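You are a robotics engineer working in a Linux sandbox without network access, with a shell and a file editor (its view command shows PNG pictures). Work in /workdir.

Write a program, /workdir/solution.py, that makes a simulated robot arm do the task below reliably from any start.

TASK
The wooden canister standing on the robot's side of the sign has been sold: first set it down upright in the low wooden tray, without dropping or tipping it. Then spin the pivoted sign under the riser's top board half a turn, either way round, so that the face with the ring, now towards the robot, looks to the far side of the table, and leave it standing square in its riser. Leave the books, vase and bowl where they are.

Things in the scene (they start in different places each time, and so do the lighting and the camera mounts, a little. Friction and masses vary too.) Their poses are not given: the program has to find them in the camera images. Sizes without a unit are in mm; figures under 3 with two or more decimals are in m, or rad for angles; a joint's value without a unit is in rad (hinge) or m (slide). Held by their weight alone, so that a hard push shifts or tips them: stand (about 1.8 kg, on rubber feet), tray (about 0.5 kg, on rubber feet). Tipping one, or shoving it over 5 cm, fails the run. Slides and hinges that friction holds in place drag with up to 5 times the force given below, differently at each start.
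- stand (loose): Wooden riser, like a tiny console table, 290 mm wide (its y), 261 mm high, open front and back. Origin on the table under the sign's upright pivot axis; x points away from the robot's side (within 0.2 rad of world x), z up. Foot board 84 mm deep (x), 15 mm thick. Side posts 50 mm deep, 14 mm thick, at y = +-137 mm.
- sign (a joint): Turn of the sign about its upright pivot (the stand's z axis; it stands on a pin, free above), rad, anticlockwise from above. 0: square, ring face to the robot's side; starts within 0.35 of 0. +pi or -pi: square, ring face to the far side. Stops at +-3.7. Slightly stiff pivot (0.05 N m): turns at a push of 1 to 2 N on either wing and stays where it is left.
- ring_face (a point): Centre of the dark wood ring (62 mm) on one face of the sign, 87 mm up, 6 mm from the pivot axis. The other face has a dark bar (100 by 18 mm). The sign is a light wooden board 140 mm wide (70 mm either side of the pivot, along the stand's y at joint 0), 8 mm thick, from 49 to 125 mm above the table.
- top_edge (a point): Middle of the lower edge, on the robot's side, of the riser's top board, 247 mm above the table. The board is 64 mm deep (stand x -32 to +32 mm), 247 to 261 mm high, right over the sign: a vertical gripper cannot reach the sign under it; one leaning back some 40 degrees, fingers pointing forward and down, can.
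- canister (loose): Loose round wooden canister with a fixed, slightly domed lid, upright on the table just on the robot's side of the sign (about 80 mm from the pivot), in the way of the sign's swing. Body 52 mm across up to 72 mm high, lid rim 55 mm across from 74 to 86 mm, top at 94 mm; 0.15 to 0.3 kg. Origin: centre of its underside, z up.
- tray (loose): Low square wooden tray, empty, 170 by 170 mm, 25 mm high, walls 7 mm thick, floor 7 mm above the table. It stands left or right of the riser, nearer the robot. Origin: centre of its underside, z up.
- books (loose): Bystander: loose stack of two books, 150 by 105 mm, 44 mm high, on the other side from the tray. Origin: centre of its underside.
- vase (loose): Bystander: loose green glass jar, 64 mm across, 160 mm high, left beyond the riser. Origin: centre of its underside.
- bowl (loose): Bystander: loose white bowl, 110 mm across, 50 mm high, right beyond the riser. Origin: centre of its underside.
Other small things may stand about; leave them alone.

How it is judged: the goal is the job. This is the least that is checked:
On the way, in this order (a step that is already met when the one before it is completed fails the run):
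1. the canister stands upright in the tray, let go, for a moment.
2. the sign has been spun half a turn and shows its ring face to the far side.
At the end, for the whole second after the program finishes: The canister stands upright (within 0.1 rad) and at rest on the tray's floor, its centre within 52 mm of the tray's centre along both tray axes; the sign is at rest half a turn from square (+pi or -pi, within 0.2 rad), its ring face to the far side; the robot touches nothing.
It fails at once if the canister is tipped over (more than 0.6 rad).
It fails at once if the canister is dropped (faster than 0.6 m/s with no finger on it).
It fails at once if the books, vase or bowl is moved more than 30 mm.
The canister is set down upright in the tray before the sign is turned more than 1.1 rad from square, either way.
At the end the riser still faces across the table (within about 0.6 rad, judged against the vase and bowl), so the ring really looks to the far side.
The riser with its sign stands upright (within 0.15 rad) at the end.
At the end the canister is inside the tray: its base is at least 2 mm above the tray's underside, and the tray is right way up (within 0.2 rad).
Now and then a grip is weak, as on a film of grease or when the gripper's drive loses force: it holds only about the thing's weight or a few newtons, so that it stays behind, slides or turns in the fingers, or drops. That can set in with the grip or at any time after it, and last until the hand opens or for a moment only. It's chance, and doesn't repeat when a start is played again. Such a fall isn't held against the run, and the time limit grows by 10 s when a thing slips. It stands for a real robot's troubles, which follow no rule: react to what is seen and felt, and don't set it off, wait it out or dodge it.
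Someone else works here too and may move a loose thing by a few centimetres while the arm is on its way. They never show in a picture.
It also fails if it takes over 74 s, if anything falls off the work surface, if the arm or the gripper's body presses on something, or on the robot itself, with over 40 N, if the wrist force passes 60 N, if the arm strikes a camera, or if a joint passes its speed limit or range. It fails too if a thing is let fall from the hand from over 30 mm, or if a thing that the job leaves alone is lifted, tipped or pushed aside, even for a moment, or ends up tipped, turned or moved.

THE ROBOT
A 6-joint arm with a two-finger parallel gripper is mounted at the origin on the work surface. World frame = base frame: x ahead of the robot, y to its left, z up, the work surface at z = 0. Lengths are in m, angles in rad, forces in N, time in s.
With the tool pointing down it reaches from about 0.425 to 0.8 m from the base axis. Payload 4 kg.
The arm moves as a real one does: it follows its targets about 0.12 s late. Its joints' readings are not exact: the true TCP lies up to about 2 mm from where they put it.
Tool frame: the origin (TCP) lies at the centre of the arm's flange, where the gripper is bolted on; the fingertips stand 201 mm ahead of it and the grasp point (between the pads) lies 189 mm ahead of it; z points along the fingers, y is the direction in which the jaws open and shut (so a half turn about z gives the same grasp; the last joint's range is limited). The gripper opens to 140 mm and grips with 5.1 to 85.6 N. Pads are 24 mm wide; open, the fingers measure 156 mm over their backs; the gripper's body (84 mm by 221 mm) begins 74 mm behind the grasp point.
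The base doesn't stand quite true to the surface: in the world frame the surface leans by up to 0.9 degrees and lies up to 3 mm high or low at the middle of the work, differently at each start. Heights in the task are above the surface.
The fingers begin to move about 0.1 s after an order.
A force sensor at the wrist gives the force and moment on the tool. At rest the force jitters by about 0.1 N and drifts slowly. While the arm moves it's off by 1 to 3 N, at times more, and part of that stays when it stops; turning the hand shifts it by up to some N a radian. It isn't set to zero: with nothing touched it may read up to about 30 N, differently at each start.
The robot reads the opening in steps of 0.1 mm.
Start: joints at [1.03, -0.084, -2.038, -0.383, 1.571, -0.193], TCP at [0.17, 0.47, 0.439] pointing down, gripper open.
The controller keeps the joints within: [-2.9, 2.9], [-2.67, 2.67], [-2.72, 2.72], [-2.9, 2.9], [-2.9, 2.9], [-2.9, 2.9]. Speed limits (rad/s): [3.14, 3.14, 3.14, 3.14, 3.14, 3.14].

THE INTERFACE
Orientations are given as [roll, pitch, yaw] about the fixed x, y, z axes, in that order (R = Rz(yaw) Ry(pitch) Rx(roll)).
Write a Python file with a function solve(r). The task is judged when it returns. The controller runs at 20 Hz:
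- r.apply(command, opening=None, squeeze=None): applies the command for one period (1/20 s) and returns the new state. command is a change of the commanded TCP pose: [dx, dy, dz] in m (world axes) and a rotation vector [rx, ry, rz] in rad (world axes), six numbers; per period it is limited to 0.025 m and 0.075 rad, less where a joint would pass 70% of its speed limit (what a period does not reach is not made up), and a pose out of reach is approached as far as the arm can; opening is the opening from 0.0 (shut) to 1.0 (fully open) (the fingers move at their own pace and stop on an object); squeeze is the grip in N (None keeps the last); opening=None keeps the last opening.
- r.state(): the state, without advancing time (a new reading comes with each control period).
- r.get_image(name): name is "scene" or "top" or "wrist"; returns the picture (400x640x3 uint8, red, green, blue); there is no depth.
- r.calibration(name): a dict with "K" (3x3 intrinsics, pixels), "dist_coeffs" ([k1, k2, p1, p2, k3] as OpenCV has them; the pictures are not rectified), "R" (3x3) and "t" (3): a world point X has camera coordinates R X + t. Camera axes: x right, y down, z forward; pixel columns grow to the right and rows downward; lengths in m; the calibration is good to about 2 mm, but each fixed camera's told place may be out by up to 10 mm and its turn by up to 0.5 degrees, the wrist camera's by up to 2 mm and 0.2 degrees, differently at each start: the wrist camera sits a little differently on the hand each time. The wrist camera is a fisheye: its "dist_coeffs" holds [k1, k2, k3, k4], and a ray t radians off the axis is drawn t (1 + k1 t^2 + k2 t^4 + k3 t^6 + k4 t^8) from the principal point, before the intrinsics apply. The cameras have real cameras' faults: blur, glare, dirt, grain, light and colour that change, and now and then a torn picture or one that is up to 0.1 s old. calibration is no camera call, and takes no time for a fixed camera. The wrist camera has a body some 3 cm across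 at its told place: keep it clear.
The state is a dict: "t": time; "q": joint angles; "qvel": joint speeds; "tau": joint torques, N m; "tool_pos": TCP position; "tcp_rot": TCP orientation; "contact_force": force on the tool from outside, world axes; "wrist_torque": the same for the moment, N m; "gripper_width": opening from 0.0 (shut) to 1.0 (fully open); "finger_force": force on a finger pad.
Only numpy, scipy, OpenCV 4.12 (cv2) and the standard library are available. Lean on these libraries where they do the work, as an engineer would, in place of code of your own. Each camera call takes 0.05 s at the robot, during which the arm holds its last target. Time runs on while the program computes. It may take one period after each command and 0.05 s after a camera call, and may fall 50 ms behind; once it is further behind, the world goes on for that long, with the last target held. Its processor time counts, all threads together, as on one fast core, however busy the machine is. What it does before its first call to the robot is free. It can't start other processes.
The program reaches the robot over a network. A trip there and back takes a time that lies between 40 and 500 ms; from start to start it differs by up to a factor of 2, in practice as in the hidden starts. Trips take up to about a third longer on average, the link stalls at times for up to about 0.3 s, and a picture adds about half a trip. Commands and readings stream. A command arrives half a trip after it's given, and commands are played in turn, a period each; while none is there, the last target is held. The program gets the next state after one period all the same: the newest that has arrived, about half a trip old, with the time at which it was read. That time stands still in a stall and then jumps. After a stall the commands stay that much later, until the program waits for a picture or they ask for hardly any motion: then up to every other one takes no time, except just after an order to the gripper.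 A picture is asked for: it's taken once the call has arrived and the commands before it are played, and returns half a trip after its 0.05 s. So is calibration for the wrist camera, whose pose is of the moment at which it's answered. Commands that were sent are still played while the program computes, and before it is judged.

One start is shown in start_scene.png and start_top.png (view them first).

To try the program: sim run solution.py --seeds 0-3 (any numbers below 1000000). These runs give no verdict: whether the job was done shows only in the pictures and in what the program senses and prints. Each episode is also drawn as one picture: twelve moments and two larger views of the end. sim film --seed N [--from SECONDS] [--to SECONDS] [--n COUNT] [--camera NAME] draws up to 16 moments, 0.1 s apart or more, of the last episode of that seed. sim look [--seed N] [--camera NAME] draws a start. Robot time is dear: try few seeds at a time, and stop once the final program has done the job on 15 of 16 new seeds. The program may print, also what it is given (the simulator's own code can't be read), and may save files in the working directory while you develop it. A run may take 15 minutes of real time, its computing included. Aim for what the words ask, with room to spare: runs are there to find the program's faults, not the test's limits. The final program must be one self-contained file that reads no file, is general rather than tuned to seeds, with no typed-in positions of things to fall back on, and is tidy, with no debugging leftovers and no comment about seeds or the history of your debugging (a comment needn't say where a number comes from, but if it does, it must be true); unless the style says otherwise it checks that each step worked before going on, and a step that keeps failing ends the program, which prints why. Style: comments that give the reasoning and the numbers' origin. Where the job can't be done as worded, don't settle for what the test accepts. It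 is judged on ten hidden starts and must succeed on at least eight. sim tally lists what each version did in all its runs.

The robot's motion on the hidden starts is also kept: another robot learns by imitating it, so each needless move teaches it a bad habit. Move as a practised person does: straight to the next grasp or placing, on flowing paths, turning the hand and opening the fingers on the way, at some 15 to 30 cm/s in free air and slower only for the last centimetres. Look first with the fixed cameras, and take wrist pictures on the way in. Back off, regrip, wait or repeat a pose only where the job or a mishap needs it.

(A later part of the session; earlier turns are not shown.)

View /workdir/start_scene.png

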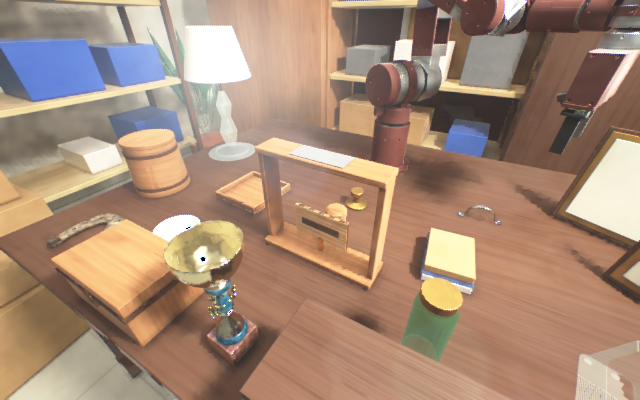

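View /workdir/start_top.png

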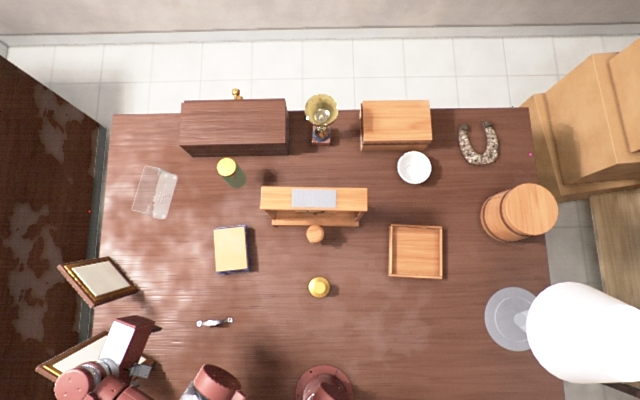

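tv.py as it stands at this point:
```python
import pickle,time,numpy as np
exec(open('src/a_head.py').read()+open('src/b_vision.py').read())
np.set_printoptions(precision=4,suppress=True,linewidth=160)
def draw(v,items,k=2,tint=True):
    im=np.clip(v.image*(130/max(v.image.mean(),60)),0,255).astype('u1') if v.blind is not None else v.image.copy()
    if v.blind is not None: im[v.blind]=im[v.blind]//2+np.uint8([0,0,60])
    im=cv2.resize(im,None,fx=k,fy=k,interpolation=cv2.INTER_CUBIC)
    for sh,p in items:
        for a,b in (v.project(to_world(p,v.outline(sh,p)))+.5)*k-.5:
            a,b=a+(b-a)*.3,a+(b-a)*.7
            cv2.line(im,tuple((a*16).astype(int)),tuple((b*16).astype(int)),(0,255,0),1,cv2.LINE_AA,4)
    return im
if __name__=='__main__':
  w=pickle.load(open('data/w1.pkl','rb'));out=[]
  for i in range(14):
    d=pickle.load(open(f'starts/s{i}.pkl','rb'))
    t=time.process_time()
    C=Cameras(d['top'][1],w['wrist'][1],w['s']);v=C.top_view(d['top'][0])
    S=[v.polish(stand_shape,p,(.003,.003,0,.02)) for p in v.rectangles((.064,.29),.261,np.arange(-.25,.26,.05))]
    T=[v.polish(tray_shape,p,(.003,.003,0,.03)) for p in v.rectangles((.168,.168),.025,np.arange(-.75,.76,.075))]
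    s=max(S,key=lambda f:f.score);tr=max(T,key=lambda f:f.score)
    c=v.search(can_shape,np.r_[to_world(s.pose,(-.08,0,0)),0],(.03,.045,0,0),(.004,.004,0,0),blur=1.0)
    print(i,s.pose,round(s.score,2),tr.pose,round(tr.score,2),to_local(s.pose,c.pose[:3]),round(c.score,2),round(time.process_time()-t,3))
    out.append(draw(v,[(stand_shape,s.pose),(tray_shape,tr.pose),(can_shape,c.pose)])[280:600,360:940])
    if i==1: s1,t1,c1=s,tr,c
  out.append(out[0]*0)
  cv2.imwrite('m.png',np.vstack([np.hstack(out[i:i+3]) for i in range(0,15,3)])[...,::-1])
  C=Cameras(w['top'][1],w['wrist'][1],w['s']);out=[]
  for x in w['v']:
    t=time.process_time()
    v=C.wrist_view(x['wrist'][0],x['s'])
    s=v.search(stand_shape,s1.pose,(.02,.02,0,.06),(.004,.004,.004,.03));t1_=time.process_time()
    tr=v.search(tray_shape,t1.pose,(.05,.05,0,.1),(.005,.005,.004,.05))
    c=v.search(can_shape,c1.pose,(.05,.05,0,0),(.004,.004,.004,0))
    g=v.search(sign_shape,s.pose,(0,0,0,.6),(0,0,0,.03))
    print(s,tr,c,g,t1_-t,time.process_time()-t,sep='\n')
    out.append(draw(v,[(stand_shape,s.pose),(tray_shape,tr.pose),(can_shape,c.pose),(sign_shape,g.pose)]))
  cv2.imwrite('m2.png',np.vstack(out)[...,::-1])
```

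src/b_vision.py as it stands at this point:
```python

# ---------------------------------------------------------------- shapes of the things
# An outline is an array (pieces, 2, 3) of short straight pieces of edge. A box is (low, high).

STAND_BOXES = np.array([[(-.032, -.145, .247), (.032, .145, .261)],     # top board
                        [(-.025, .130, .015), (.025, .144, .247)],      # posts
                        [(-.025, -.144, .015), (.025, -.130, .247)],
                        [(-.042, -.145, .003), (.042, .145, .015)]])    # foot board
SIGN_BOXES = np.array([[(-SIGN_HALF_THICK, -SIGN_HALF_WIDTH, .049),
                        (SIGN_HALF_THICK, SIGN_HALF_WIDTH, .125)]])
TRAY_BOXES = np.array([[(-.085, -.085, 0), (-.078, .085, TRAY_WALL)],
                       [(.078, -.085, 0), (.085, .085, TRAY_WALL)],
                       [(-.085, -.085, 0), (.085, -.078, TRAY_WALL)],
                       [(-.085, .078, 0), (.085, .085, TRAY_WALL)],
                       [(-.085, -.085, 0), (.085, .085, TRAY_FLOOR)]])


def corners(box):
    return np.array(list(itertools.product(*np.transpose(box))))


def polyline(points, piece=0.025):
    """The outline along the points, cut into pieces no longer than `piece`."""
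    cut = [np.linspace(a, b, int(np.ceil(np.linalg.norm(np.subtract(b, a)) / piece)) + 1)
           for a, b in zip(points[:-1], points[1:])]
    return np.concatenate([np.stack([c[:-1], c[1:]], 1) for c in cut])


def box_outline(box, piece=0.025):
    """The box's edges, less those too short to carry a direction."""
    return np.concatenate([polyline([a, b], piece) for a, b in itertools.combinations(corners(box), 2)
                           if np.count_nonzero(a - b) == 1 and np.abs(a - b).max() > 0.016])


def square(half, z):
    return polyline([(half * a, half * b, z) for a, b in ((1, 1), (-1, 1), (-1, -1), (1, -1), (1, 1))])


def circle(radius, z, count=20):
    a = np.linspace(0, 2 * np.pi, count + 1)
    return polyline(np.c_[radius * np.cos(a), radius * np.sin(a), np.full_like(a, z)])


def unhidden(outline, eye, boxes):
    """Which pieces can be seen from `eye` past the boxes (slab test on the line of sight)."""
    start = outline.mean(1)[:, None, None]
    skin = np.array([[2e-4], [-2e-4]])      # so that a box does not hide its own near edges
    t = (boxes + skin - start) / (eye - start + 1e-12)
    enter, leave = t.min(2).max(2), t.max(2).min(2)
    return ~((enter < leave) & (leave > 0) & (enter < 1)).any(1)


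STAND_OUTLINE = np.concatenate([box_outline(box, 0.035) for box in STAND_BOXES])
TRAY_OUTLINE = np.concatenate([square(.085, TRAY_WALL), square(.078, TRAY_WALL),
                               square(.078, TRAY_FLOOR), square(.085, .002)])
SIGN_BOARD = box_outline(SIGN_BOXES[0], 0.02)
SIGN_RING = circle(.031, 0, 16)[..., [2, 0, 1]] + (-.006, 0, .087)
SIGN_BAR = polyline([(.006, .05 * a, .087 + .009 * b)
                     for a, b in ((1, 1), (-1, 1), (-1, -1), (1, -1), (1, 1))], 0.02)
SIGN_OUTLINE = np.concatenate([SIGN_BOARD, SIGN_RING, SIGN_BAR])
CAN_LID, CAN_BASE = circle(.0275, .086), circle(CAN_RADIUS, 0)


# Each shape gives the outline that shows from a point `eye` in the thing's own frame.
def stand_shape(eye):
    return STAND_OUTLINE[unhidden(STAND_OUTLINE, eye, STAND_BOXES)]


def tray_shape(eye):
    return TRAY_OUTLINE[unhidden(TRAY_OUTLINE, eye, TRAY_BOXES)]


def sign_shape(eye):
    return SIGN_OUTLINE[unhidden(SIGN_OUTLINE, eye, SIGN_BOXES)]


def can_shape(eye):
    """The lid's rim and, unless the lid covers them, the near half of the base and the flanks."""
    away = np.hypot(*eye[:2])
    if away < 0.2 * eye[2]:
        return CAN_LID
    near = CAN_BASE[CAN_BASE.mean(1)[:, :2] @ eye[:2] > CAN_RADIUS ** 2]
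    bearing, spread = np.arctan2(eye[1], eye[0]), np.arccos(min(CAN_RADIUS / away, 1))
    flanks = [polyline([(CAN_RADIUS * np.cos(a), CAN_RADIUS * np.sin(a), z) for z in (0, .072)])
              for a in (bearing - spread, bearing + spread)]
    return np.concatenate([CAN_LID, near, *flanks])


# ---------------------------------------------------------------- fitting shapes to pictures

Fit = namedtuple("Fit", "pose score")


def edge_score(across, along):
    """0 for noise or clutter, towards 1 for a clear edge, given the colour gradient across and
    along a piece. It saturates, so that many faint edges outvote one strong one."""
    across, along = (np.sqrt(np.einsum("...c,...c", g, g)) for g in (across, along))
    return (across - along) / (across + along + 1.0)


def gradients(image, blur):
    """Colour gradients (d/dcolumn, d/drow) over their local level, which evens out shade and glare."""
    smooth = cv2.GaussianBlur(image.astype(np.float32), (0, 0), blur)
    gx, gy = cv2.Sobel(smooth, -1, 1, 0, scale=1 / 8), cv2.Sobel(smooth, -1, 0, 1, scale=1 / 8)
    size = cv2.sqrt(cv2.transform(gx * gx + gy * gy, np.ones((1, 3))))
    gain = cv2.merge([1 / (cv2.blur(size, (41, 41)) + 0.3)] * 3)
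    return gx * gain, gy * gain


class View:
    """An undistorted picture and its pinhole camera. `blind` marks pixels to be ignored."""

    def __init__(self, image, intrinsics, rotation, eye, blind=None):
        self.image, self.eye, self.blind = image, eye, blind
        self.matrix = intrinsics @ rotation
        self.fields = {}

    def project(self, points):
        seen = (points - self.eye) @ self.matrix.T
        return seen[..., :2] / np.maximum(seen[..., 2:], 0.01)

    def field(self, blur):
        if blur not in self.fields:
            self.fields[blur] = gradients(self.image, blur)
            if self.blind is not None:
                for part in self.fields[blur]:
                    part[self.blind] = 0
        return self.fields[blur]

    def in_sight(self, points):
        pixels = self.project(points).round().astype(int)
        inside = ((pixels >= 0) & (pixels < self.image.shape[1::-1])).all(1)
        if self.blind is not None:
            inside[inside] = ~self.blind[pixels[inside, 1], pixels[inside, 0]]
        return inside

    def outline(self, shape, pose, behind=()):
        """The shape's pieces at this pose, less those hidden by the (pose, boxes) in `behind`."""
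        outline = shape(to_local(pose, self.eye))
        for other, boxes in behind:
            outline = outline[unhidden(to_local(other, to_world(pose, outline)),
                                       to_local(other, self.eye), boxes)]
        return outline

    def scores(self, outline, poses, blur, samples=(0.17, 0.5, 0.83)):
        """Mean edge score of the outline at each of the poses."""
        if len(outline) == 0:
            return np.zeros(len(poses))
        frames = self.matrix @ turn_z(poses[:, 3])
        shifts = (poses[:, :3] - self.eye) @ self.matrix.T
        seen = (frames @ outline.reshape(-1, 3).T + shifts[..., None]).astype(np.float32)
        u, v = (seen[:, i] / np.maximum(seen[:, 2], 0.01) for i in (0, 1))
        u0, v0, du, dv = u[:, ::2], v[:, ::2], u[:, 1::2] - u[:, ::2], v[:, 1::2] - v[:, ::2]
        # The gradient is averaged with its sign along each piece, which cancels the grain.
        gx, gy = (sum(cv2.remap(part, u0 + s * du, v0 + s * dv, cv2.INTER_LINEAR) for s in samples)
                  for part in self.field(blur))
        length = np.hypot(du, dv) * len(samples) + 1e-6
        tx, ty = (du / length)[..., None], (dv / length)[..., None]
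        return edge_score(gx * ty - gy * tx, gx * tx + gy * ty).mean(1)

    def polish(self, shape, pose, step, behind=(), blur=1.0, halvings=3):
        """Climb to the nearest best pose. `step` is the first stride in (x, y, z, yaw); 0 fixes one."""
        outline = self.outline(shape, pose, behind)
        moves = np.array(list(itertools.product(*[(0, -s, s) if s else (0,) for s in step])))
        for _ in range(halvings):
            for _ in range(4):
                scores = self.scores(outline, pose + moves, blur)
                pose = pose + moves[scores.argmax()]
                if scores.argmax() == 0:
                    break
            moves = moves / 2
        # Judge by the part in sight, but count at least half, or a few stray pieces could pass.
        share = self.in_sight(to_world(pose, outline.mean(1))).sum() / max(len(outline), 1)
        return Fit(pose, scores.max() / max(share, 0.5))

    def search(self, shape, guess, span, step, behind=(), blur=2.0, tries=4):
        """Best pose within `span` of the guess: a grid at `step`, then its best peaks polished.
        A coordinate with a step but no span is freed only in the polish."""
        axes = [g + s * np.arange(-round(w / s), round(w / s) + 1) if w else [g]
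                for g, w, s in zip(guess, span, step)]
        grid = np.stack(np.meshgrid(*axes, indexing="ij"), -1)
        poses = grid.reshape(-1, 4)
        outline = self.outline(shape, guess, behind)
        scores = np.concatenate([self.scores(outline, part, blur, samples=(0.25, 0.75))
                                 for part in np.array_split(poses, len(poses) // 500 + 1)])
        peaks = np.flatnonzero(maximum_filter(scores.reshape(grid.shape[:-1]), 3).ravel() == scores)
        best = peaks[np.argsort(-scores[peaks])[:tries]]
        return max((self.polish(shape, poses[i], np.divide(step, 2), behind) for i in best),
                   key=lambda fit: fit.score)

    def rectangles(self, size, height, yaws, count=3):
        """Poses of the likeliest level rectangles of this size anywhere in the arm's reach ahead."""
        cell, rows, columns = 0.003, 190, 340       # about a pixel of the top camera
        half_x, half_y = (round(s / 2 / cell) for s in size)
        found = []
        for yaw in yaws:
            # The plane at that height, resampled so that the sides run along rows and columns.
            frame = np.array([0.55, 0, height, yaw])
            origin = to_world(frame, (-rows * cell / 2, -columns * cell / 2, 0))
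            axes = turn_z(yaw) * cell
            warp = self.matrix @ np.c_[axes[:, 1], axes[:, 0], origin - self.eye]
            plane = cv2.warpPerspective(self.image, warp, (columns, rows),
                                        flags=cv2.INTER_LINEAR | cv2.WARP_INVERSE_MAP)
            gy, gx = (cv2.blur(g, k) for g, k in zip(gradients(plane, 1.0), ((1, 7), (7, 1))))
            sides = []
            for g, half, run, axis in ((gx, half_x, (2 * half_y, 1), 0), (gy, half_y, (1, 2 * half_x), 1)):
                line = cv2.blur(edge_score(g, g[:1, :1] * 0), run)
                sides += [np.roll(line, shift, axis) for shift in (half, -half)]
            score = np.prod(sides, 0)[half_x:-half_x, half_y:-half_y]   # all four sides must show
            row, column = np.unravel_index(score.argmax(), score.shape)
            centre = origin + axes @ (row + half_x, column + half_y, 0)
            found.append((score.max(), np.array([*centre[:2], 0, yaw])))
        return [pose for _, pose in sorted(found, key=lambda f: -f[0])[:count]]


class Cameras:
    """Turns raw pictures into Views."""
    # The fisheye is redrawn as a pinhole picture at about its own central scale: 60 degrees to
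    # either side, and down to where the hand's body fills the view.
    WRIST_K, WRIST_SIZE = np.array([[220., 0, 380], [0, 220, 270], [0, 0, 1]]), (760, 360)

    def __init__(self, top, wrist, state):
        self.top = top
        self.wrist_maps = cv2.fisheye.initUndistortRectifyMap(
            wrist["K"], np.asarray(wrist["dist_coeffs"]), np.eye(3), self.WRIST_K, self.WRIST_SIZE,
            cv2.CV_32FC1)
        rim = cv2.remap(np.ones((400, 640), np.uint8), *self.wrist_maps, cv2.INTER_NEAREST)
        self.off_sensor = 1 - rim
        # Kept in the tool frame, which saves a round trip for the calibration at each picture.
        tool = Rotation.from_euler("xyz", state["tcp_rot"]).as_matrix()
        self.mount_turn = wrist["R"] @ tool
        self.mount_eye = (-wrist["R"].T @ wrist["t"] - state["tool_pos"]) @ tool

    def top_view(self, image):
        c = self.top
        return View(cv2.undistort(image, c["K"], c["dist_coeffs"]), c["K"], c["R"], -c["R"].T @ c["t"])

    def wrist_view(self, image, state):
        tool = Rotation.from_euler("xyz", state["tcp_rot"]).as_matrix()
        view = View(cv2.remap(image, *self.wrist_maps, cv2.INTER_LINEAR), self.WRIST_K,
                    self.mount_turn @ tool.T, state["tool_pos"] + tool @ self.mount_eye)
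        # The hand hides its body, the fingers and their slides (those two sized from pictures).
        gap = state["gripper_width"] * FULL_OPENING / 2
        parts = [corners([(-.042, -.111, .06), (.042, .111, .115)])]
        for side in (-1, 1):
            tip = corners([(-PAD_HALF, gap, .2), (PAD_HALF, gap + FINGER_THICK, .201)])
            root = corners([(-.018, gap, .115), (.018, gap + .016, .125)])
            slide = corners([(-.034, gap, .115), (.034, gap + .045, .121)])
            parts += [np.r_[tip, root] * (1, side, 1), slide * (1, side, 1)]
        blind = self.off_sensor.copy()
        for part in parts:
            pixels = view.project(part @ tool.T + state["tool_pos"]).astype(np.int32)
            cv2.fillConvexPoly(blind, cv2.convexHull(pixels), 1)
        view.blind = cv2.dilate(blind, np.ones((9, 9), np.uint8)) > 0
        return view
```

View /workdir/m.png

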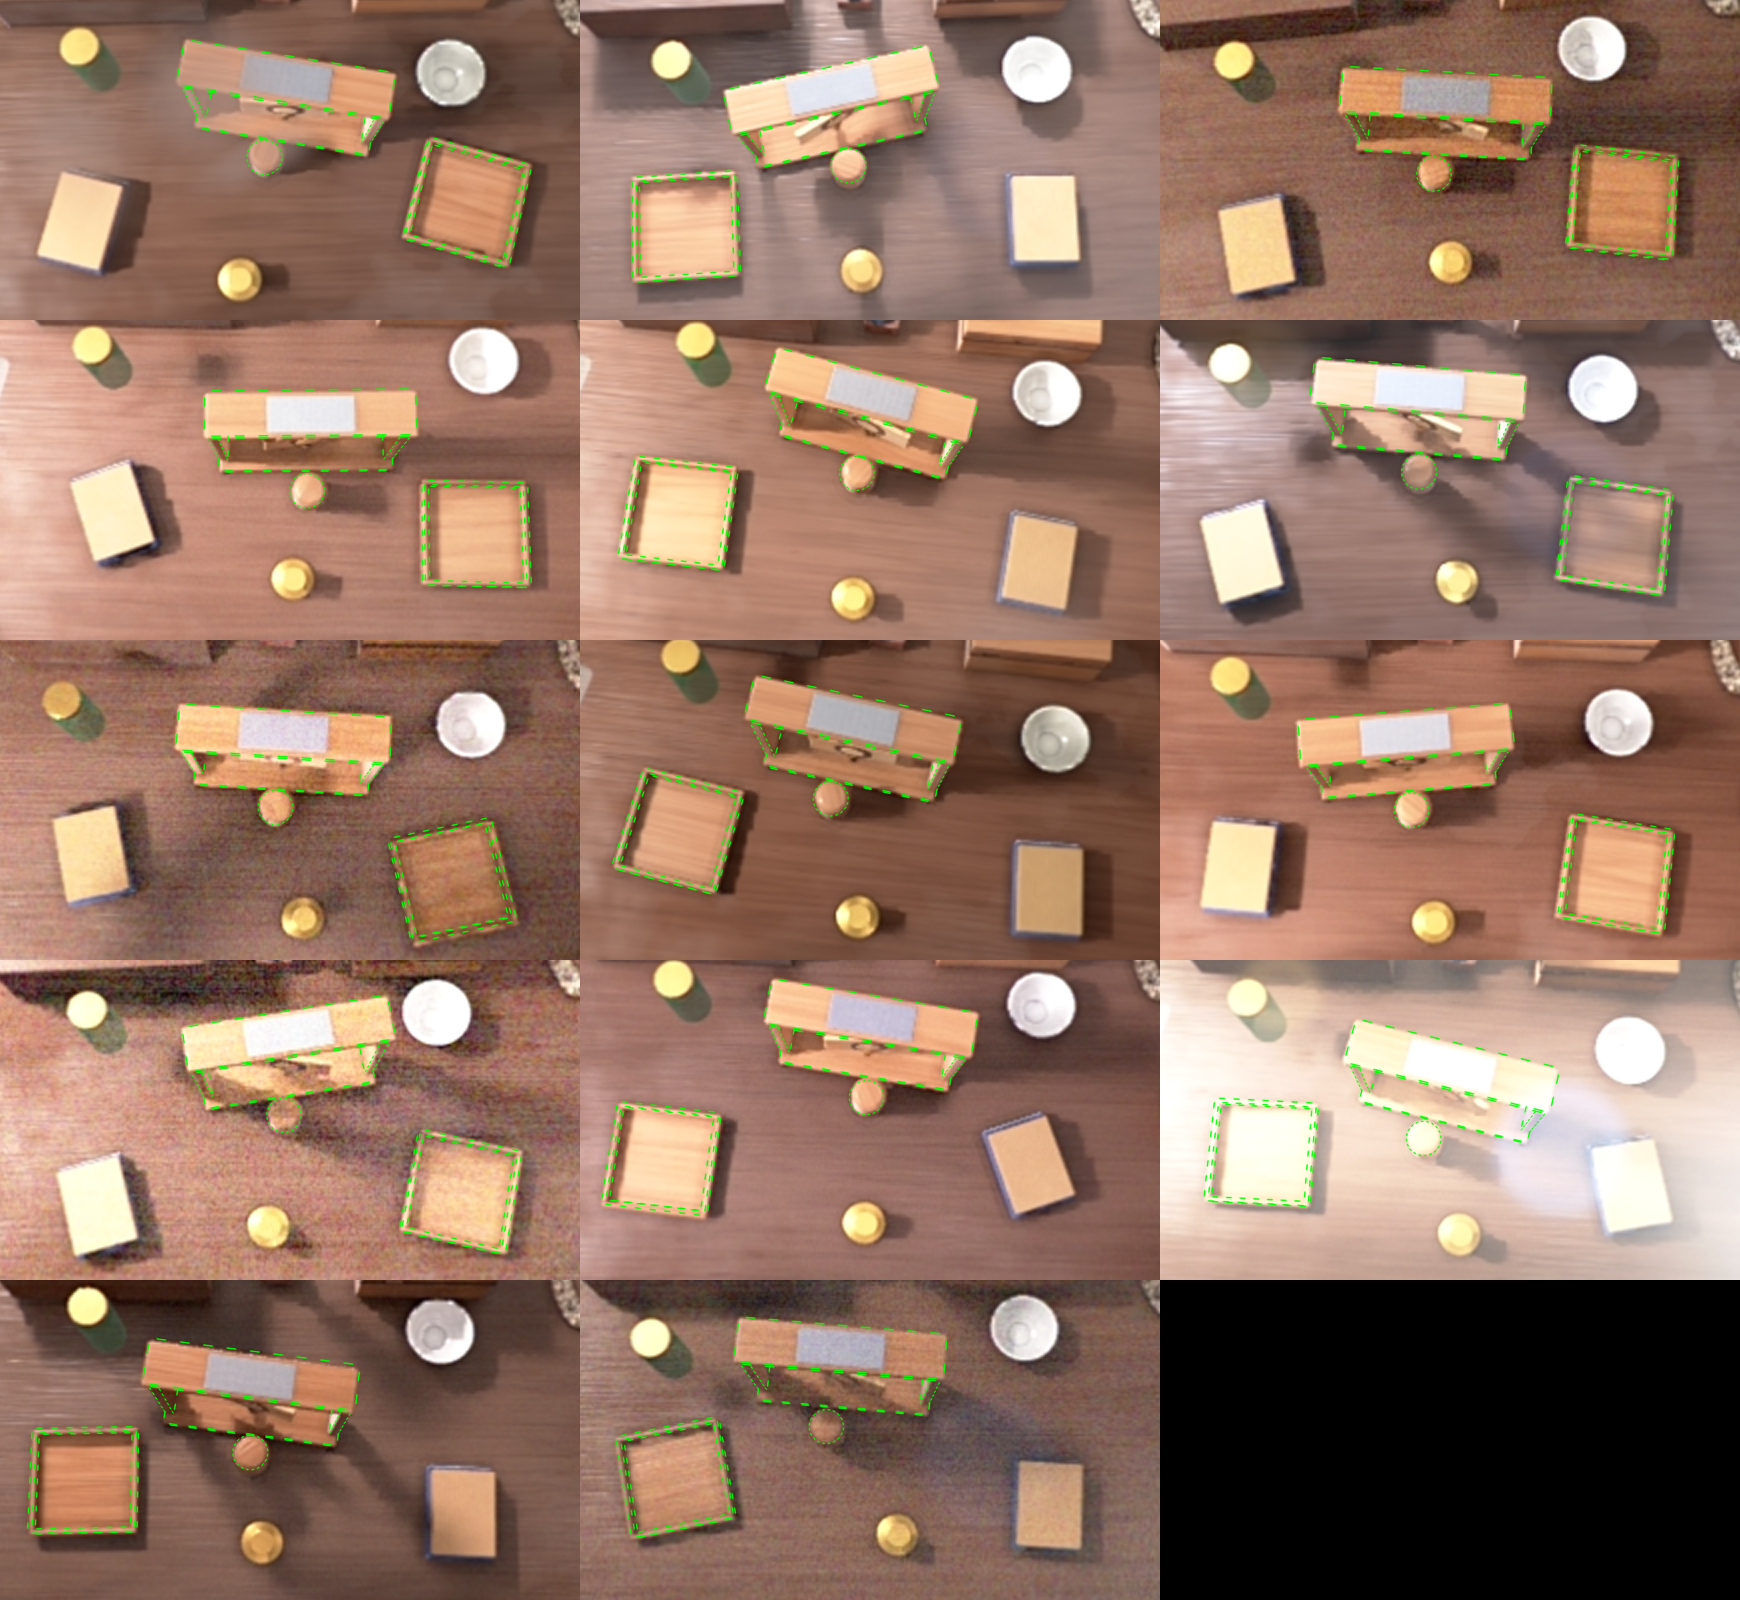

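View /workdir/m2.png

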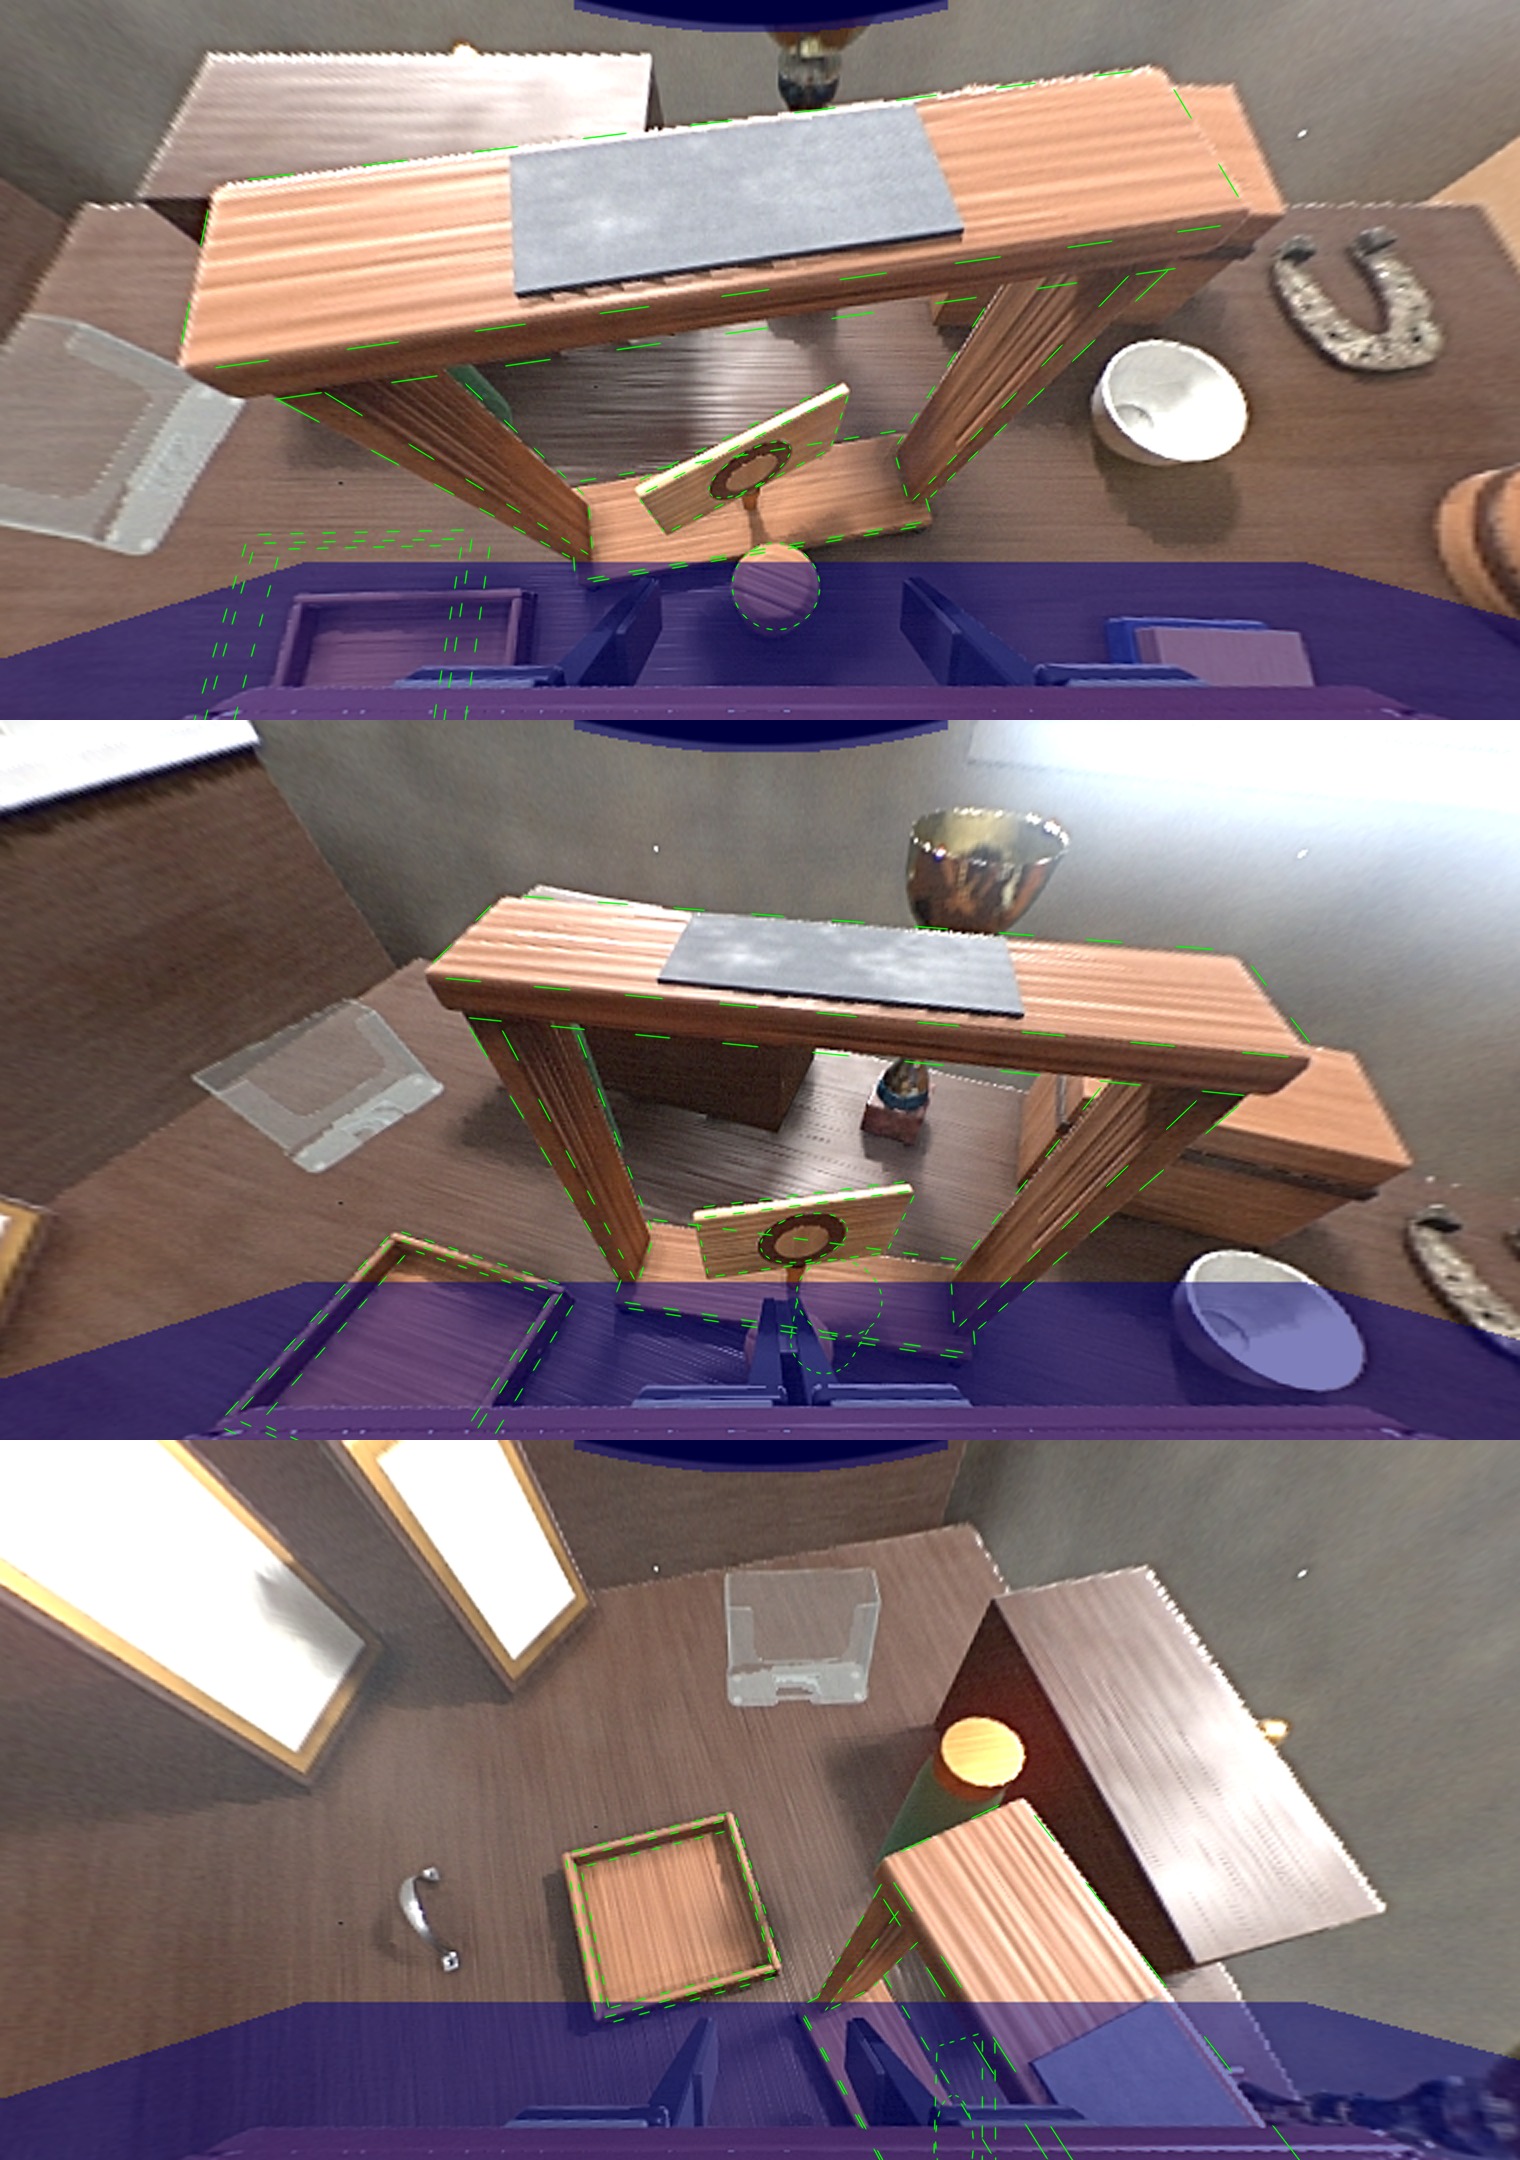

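```bash
cd /workdir; cat > hb.py <<'E'
from tv import *
w=pickle.load(open('data/w1.pkl','rb'));p=pickle.load(open('data/p0.pkl','rb'));out=[]
L=[(w['scene'],w['s']),(w['v'][2]['scene'],w['v'][2]['s']),(w['v'][2]['top'],w['v'][2]['s']),(w['top'],w['s']),(w['v'][0]['top'],w['v'][0]['s']),(p['scene2'],p['s2'])]
for (im,c),s in L:
    v=View(cv2.undistort(im,c['K'],c['dist_coeffs']),c['K'],c['R'],-c['R'].T@c['t'])
    R=Rotation.from_euler('xyz',s['tcp_rot']).as_matrix();k=4
    big=cv2.resize(v.image,None,fx=k,fy=k,interpolation=cv2.INTER_CUBIC)
    g=s['gripper_width']*.07
    for box,col in (([(-.042,-.11,0),(.042,.11,.115)],(0,255,0)),([(-.012,g,.115),(.012,g+.008,.201)],(0,255,255)),([(-.012,-g-.008,.115),(.012,-g,.201)],(0,255,255))):
        for a,b in (v.project(box_outline(np.array(box),1)@R.T+s['tool_pos'])+.5)*k: cv2.line(big,tuple(a.astype(int)),tuple(b.astype(int)),col,1)
    u=(v.project(s['tool_pos']+R[:,2]*.09)*k).astype(int)
    big=cv2.copyMakeBorder(big,300,300,300,300,0);out.append(big[u[1]:u[1]+600,u[0]:u[0]+600])
cv2.imwrite('m.png',np.vstack([np.hstack(out[:3]),np.hstack(out[3:])])[...,::-1])
E
python3 hb.py
```

View /workdir/m.png

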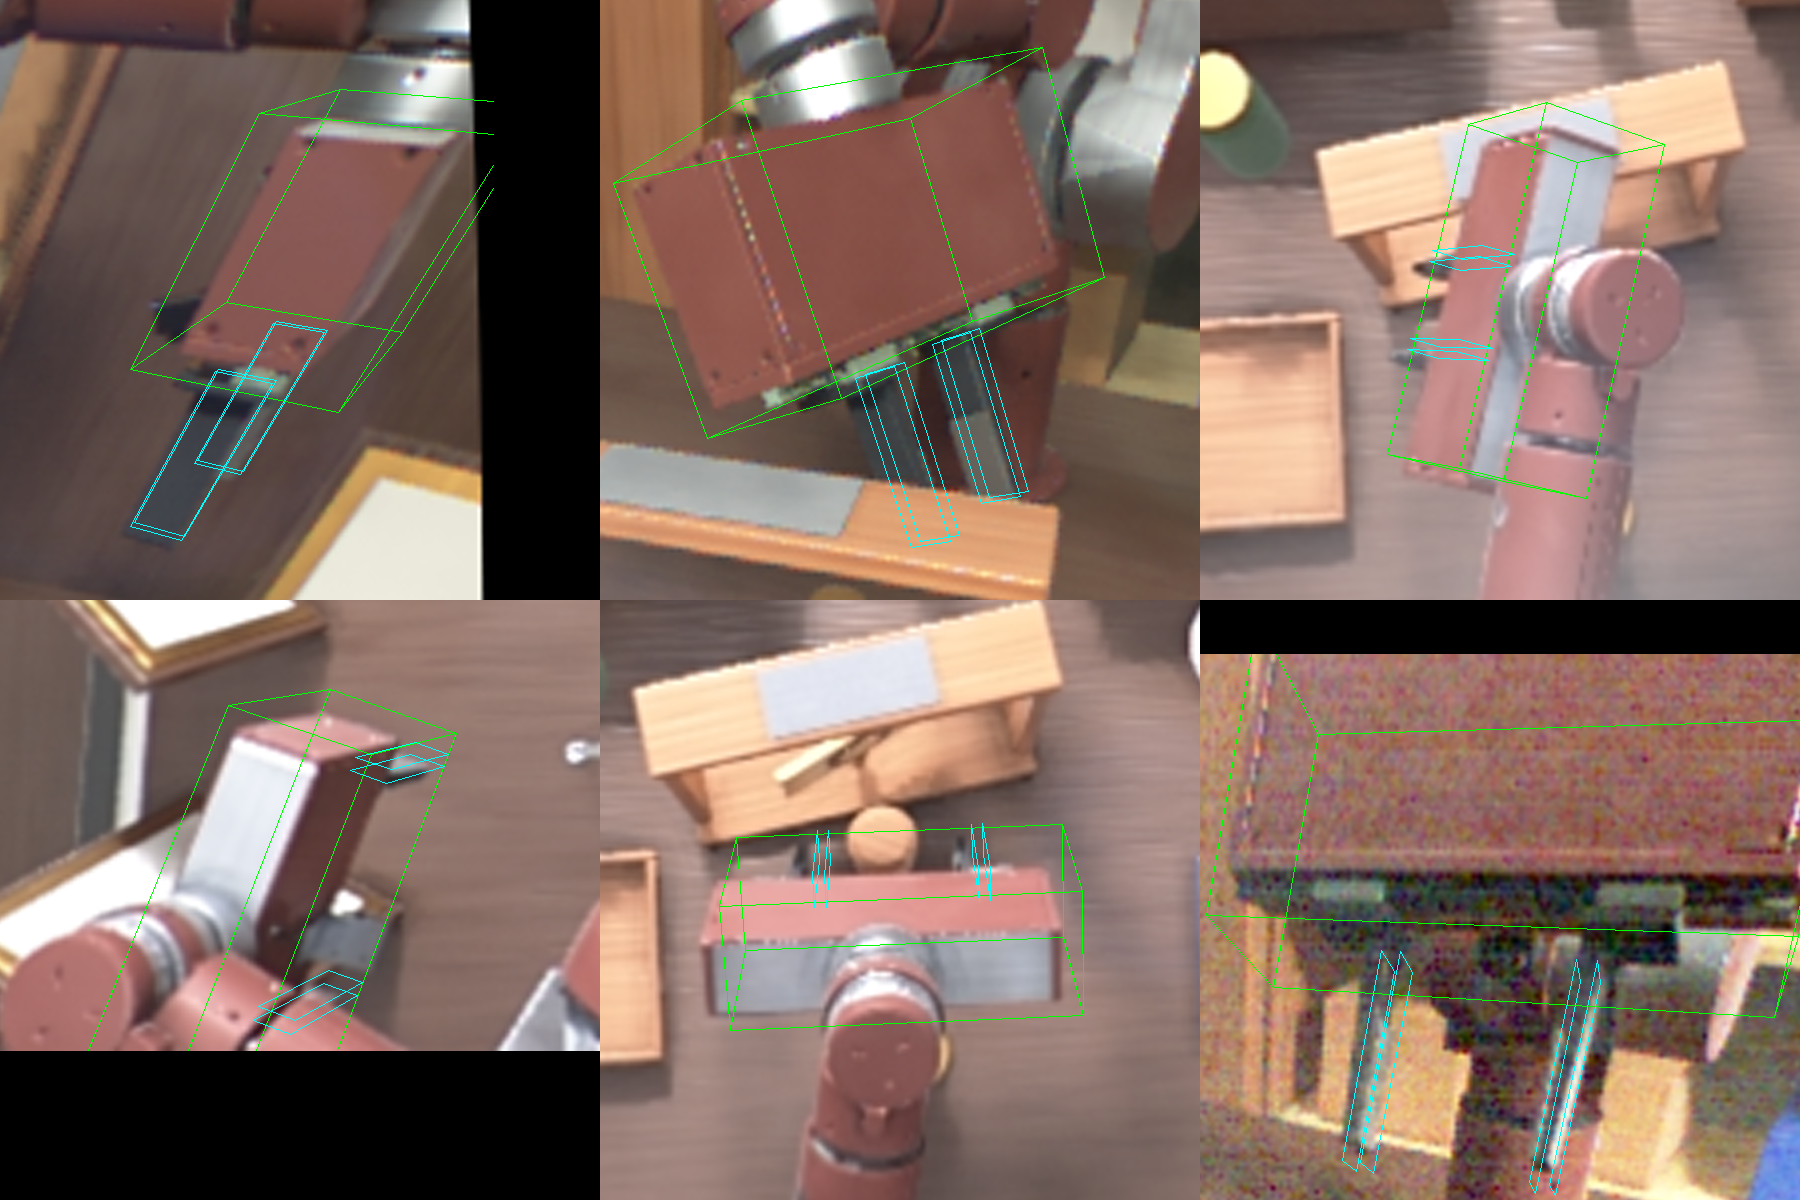

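```bash
cd /workdir; python3 - <<'E'
s=open('src/b_vision.py').read()
s=s.replace("""        # The hand hides its body, the fingers and their slides (those two sized from pictures).
""","""        # The hand hides part of the view: housing, fingers and slides, as sized from pictures.
""").replace("(-.042, -.111, .06), (.042, .111, .115)","(-.022, -.111, .06), (.022, .111, .105)").replace("(-.018, gap, .115), (.018, gap + .016, .125)","(-.013, gap, .115), (.013, gap + .014, .125)").replace("(-.034, gap, .115), (.034, gap + .045, .121)","(-.02, gap, .11), (.02, gap + .05, .117)")
open('src/b_vision.py','w').write(s)
E
cat > src/c_motion.py <<'E'

# ---------------------------------------------------------------- moving the arm
# A hand pose is (x, y, z, lean, heading): the grasp point, how far the fingers point forward of
# straight down, and the compass direction of that lean. The jaws always close horizontally.

# Link lengths, fitted to the arm's own joint and TCP readings.
SHOULDER_Z, UPPER_ARM, FOREARM, WRIST_LINK, FLANGE, SIDE_OFFSET = .3015, .3155, .3128, .2271, .0596, .0957
ELBOW_FOLD = 2.60       # the controller stops at 2.72 and drops whatever motion is beyond it
JOINT_SPEED = 1.6       # it also drops motion over 70% of 3.14 rad/s
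TURN_SPEED = 1.1        # and over 0.075 rad a period
ACCELERATION = 0.7
FAST, SLOW = 0.28, 0.06


def hand_turn(hand):
    hand = np.asarray(hand)
    return Rotation.from_euler("xyz", np.stack([np.full_like(hand[..., 3], np.pi), -hand[..., 3],
                                                hand[..., 4]], -1))


def hand_pose(point, lean, heading):
    return np.array([*point, lean, heading])


def joint_angles(hands):
    """Inverse kinematics (elbow up) for an array of hand poses."""
    tool = hand_turn(hands).as_matrix()
    wrist = hands[:, :3] - (GRASP_DEPTH + FLANGE) * tool[..., 2]
    reach = np.sqrt(wrist[:, 0] ** 2 + wrist[:, 1] ** 2 - SIDE_OFFSET ** 2)
    q1 = np.arctan2(wrist[:, 1], wrist[:, 0]) - np.arctan2(SIDE_OFFSET, reach)
    tool = turn_z(-q1) @ tool
    pitch = np.arctan2(-tool[:, 2, 2], tool[:, 0, 2])
    link = np.c_[np.sin(pitch), 0 * pitch, np.cos(pitch)]
    out, up = reach - WRIST_LINK * link[:, 0], wrist[:, 2] - WRIST_LINK * link[:, 2] - SHOULDER_Z
    bend = np.arccos(np.clip((out ** 2 + up ** 2 - UPPER_ARM ** 2 - FOREARM ** 2)
                             / (2 * UPPER_ARM * FOREARM), -1, 1))
    q2 = np.arctan2(out, up) - np.arctan2(FOREARM * np.sin(bend), UPPER_ARM + FOREARM * np.cos(bend))
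    q6 = np.arctan2(-(link * tool[..., 1]).sum(1), (link * tool[..., 0]).sum(1))
    return np.c_[q1, q2, -bend, pitch - q2 - bend, np.arccos(-tool[:, 1, 2]), q6]


def within_reach(hands):
    """Shift poses outwards where the elbow would have to fold too far. Only poses high and near
    the base, all in free air, are affected."""
    hands = hands.copy()
    for _ in range(40):
        tight = joint_angles(hands)[:, 2] < -ELBOW_FOLD
        if not tight.any():
            break
        hands[tight, :2] *= 1.004
    return hands


def trajectory(start, waypoints):
    """One hand pose a period along a smooth path through the (pose, speed up to it) waypoints,
    from rest to rest. Also returns, for each, how many waypoints lie behind it."""
    knots = np.array([start] + [pose for pose, _ in waypoints])
    weight = np.array([1, 1, 1, 0.15, 0.15])    # a radian of turning counts as 15 cm of travel
    along = np.r_[0, np.cumsum(np.linalg.norm(np.diff(knots, axis=0) * weight, axis=1) + 1e-4)]
    s, ds = np.linspace(0, along[-1], max(int(along[-1] / 0.002), 8), retstep=True)
    # PCHIP never swings wide of its waypoints; 6 mm of smoothing rounds the bends it leaves.
    path = within_reach(PchipInterpolator(along, knots)(s))
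    pad = len(s) - 1
    mirrored = np.pad(path, ((pad, pad), (0, 0)), "reflect", reflect_type="odd")
    path = gaussian_filter1d(mirrored, min(0.006 / ds, pad / 4), axis=0)[pad:-pad]

    leg = np.clip(np.searchsorted(along, s) - 1, 0, len(waypoints) - 1)
    slope = np.gradient(path, ds, axis=0)
    pace = np.max([np.linalg.norm(slope[:, :3], axis=1) / np.array([v for _, v in waypoints])[leg],
                   np.linalg.norm(slope[:, 3:], axis=1) / TURN_SPEED,
                   np.abs(np.gradient(joint_angles(path), ds, axis=0)).max(1) / JOINT_SPEED,
                   np.sqrt(np.linalg.norm(np.gradient(slope[:, :3], ds, axis=0), axis=1) / ACCELERATION)], 0)
    speed = 1 / np.maximum(pace, 1.0)
    speed[[0, -1]] = 0
    for i in range(1, len(s)):
        speed[i] = min(speed[i], np.sqrt(speed[i - 1] ** 2 + 2 * ACCELERATION * ds))
    for i in range(len(s) - 2, -1, -1):
        speed[i] = min(speed[i], np.sqrt(speed[i + 1] ** 2 + 2 * ACCELERATION * ds))
    times = np.r_[0, np.cumsum(2 * ds / (speed[1:] + speed[:-1]))]
    ticks = np.linspace(0, times[-1], int(times[-1] / PERIOD) + 2)[1:]
    passed = np.searchsorted(along[1:], np.interp(ticks, times, s))
    return PchipInterpolator(times, path)(ticks), passed

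E
cat > col.py <<'E'
import numpy as np
def surf(box,h=0.006):
    lo,hi=np.array(box);g=np.stack(np.meshgrid(*[np.linspace(a,b,max(2,int((b-a)/h)+1)) for a,b in zip(lo,hi)],indexing='ij'),-1).reshape(-1,3)
    return g[((g==lo)|(g==hi)).any(1)]
def sdf(P,box):
    lo,hi=np.array(box);d=np.maximum(lo-P,P-hi);return np.linalg.norm(np.maximum(d,0),axis=-1)+np.minimum(d.max(-1),0)
BODY=surf([(-.042,-.1105,-.189),(.042,.1105,-.074)]);THIN=surf([(-.023,-.1105,-.189),(.023,.1105,-.072)])
CAM=surf([(.058,-.025,-.184),(.088,.005,-.153)],.005)
def fingers(w): 
    f=surf([(-.012,w/2,-.074),(.012,w/2+.008,.012)],.002);return np.r_[f,f*(1,-1,1)]
E
cat > opt.py <<'E'
exec(open('src/a_head.py').read()+open('src/b_vision.py').read()+open('src/c_motion.py').read())
from col import *
np.set_printoptions(precision=4,suppress=True,linewidth=160)
print(joint_angles(np.array([[.498,.0182,.173,np.radians(30),0]])))
res=[]
for th in (40,45,50):
 res=[]
 for L in (40,44,47,50,53):
  for psi in (0,5,10,15,20):
   for zc in (.085,.095,.105,.113):
    for r in (.045,.05):
      t=np.radians(th);R=hand_turn([0,0,0,np.radians(L),np.radians(psi)]).as_matrix()
      C=np.array([r*np.sin(t)-.004*np.cos(t),r*np.cos(t)+.004*np.sin(t),zc]);g=C-R@(.012,.008,.012)
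      B=BODY@R.T+g;K=CAM@R.T+g;T=THIN@R.T+g
      c=[sdf(B,STAND_BOXES[0]).min(),sdf(B,STAND_BOXES[1]).min(),sdf(K,STAND_BOXES[0]).min(),sdf(B@turn_z(-t),SIGN_BOXES[0]).min(),sdf(T@turn_z(-t),SIGN_BOXES[0]).min()]
      res.append((min(c),th,L,psi,zc,r,np.array(c)*1000))
 for L in (44,47,50,53):
  for x in sorted([x for x in res if x[2]==L],key=lambda x:-x[0])[:2]:print(x[1:])
E
python3 opt.py
```

```text
[[-0.21    0.4333 -2.6075 -1.984   1.6752 -0.1825]]
(40, 44, 15, 0.105, 0.045, array([ 5.9163, 13.4021, 11.6191,  6.183 , 16.1115]))
(40, 44, 10, 0.105, 0.045, array([13.5814,  4.2238, 12.4549, 10.7319, 16.1115]))
(40, 47, 15, 0.113, 0.045, array([ 8.7874, 17.6028, 20.636 ,  9.0457, 19.6905]))
(40, 47, 10, 0.105, 0.045, array([21.3167,  8.4948, 16.0009,  8.5944, 11.6905]))
(40, 50, 10, 0.113, 0.045, array([23.1482, 12.6528, 25.0409, 11.0214, 15.2046]))
(40, 50, 10, 0.113, 0.05, array([21.0721,  9.1924, 22.6952,  8.1333, 15.1826]))
(40, 53, 10, 0.113, 0.045, array([30.6723, 16.684 , 29.9012,  8.8013, 10.7286]))
(40, 53, 5, 0.113, 0.045, array([36.6149,  8.2971, 30.5623, 14.3551, 12.9107]))
(45, 44, 15, 0.105, 0.045, array([ 3.4399, 10.6886,  9.3521,  4.354 , 16.1115]))
(45, 44, 15, 0.105, 0.05, array([ 2.6617,  6.8256,  7.2992,  4.3517, 16.1115]))
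(45, 47, 10, 0.113, 0.045, array([13.5651,  6.2457, 19.1104,  9.0457, 19.6905]))
(45, 47, 15, 0.113, 0.045, array([ 6.1517, 14.9644, 18.1592,  7.247 , 19.6905]))
(45, 50, 10, 0.113, 0.045, array([21.1226, 10.3422, 22.7537,  6.6748, 15.1826]))
(45, 50, 10, 0.113, 0.05, array([18.9125,  5.8961, 19.9405,  4.0634, 15.1826]))
(45, 53, 5, 0.113, 0.045, array([34.8094,  5.1674, 27.7106,  8.8013, 10.7286]))
(45, 53, 10, 0.113, 0.045, array([28.7489, 14.313 , 27.0632,  3.6669, 10.6002]))
(50, 44, 15, 0.105, 0.045, array([ 2.6963,  9.0405,  7.8002,  4.3517, 16.1115]))
(50, 44, 10, 0.105, 0.045, array([ 8.9841,  0.0284,  8.271 ,  4.354 , 16.1115]))
(50, 47, 15, 0.113, 0.045, array([ 4.3008, 13.1789, 15.9898,  7.1588, 19.6905]))
(50, 47, 10, 0.113, 0.045, array([11.3461,  3.4241, 16.8567,  7.247 , 19.6905]))
(50, 50, 10, 0.113, 0.045, array([19.3737,  7.5813, 20.4512,  2.6808, 15.1826]))
(50, 50, 10, 0.113, 0.05, array([16.7206,  3.6025, 17.4452,  1.9133, 15.1826]))
(50, 53, 5, 0.113, 0.045, array([32.9975,  2.7926, 25.1195,  3.6669, 10.6002]))
(50, 53, 10, 0.113, 0.045, array([26.9501, 11.6125, 24.4891,  1.4216, 10.6002]))
```

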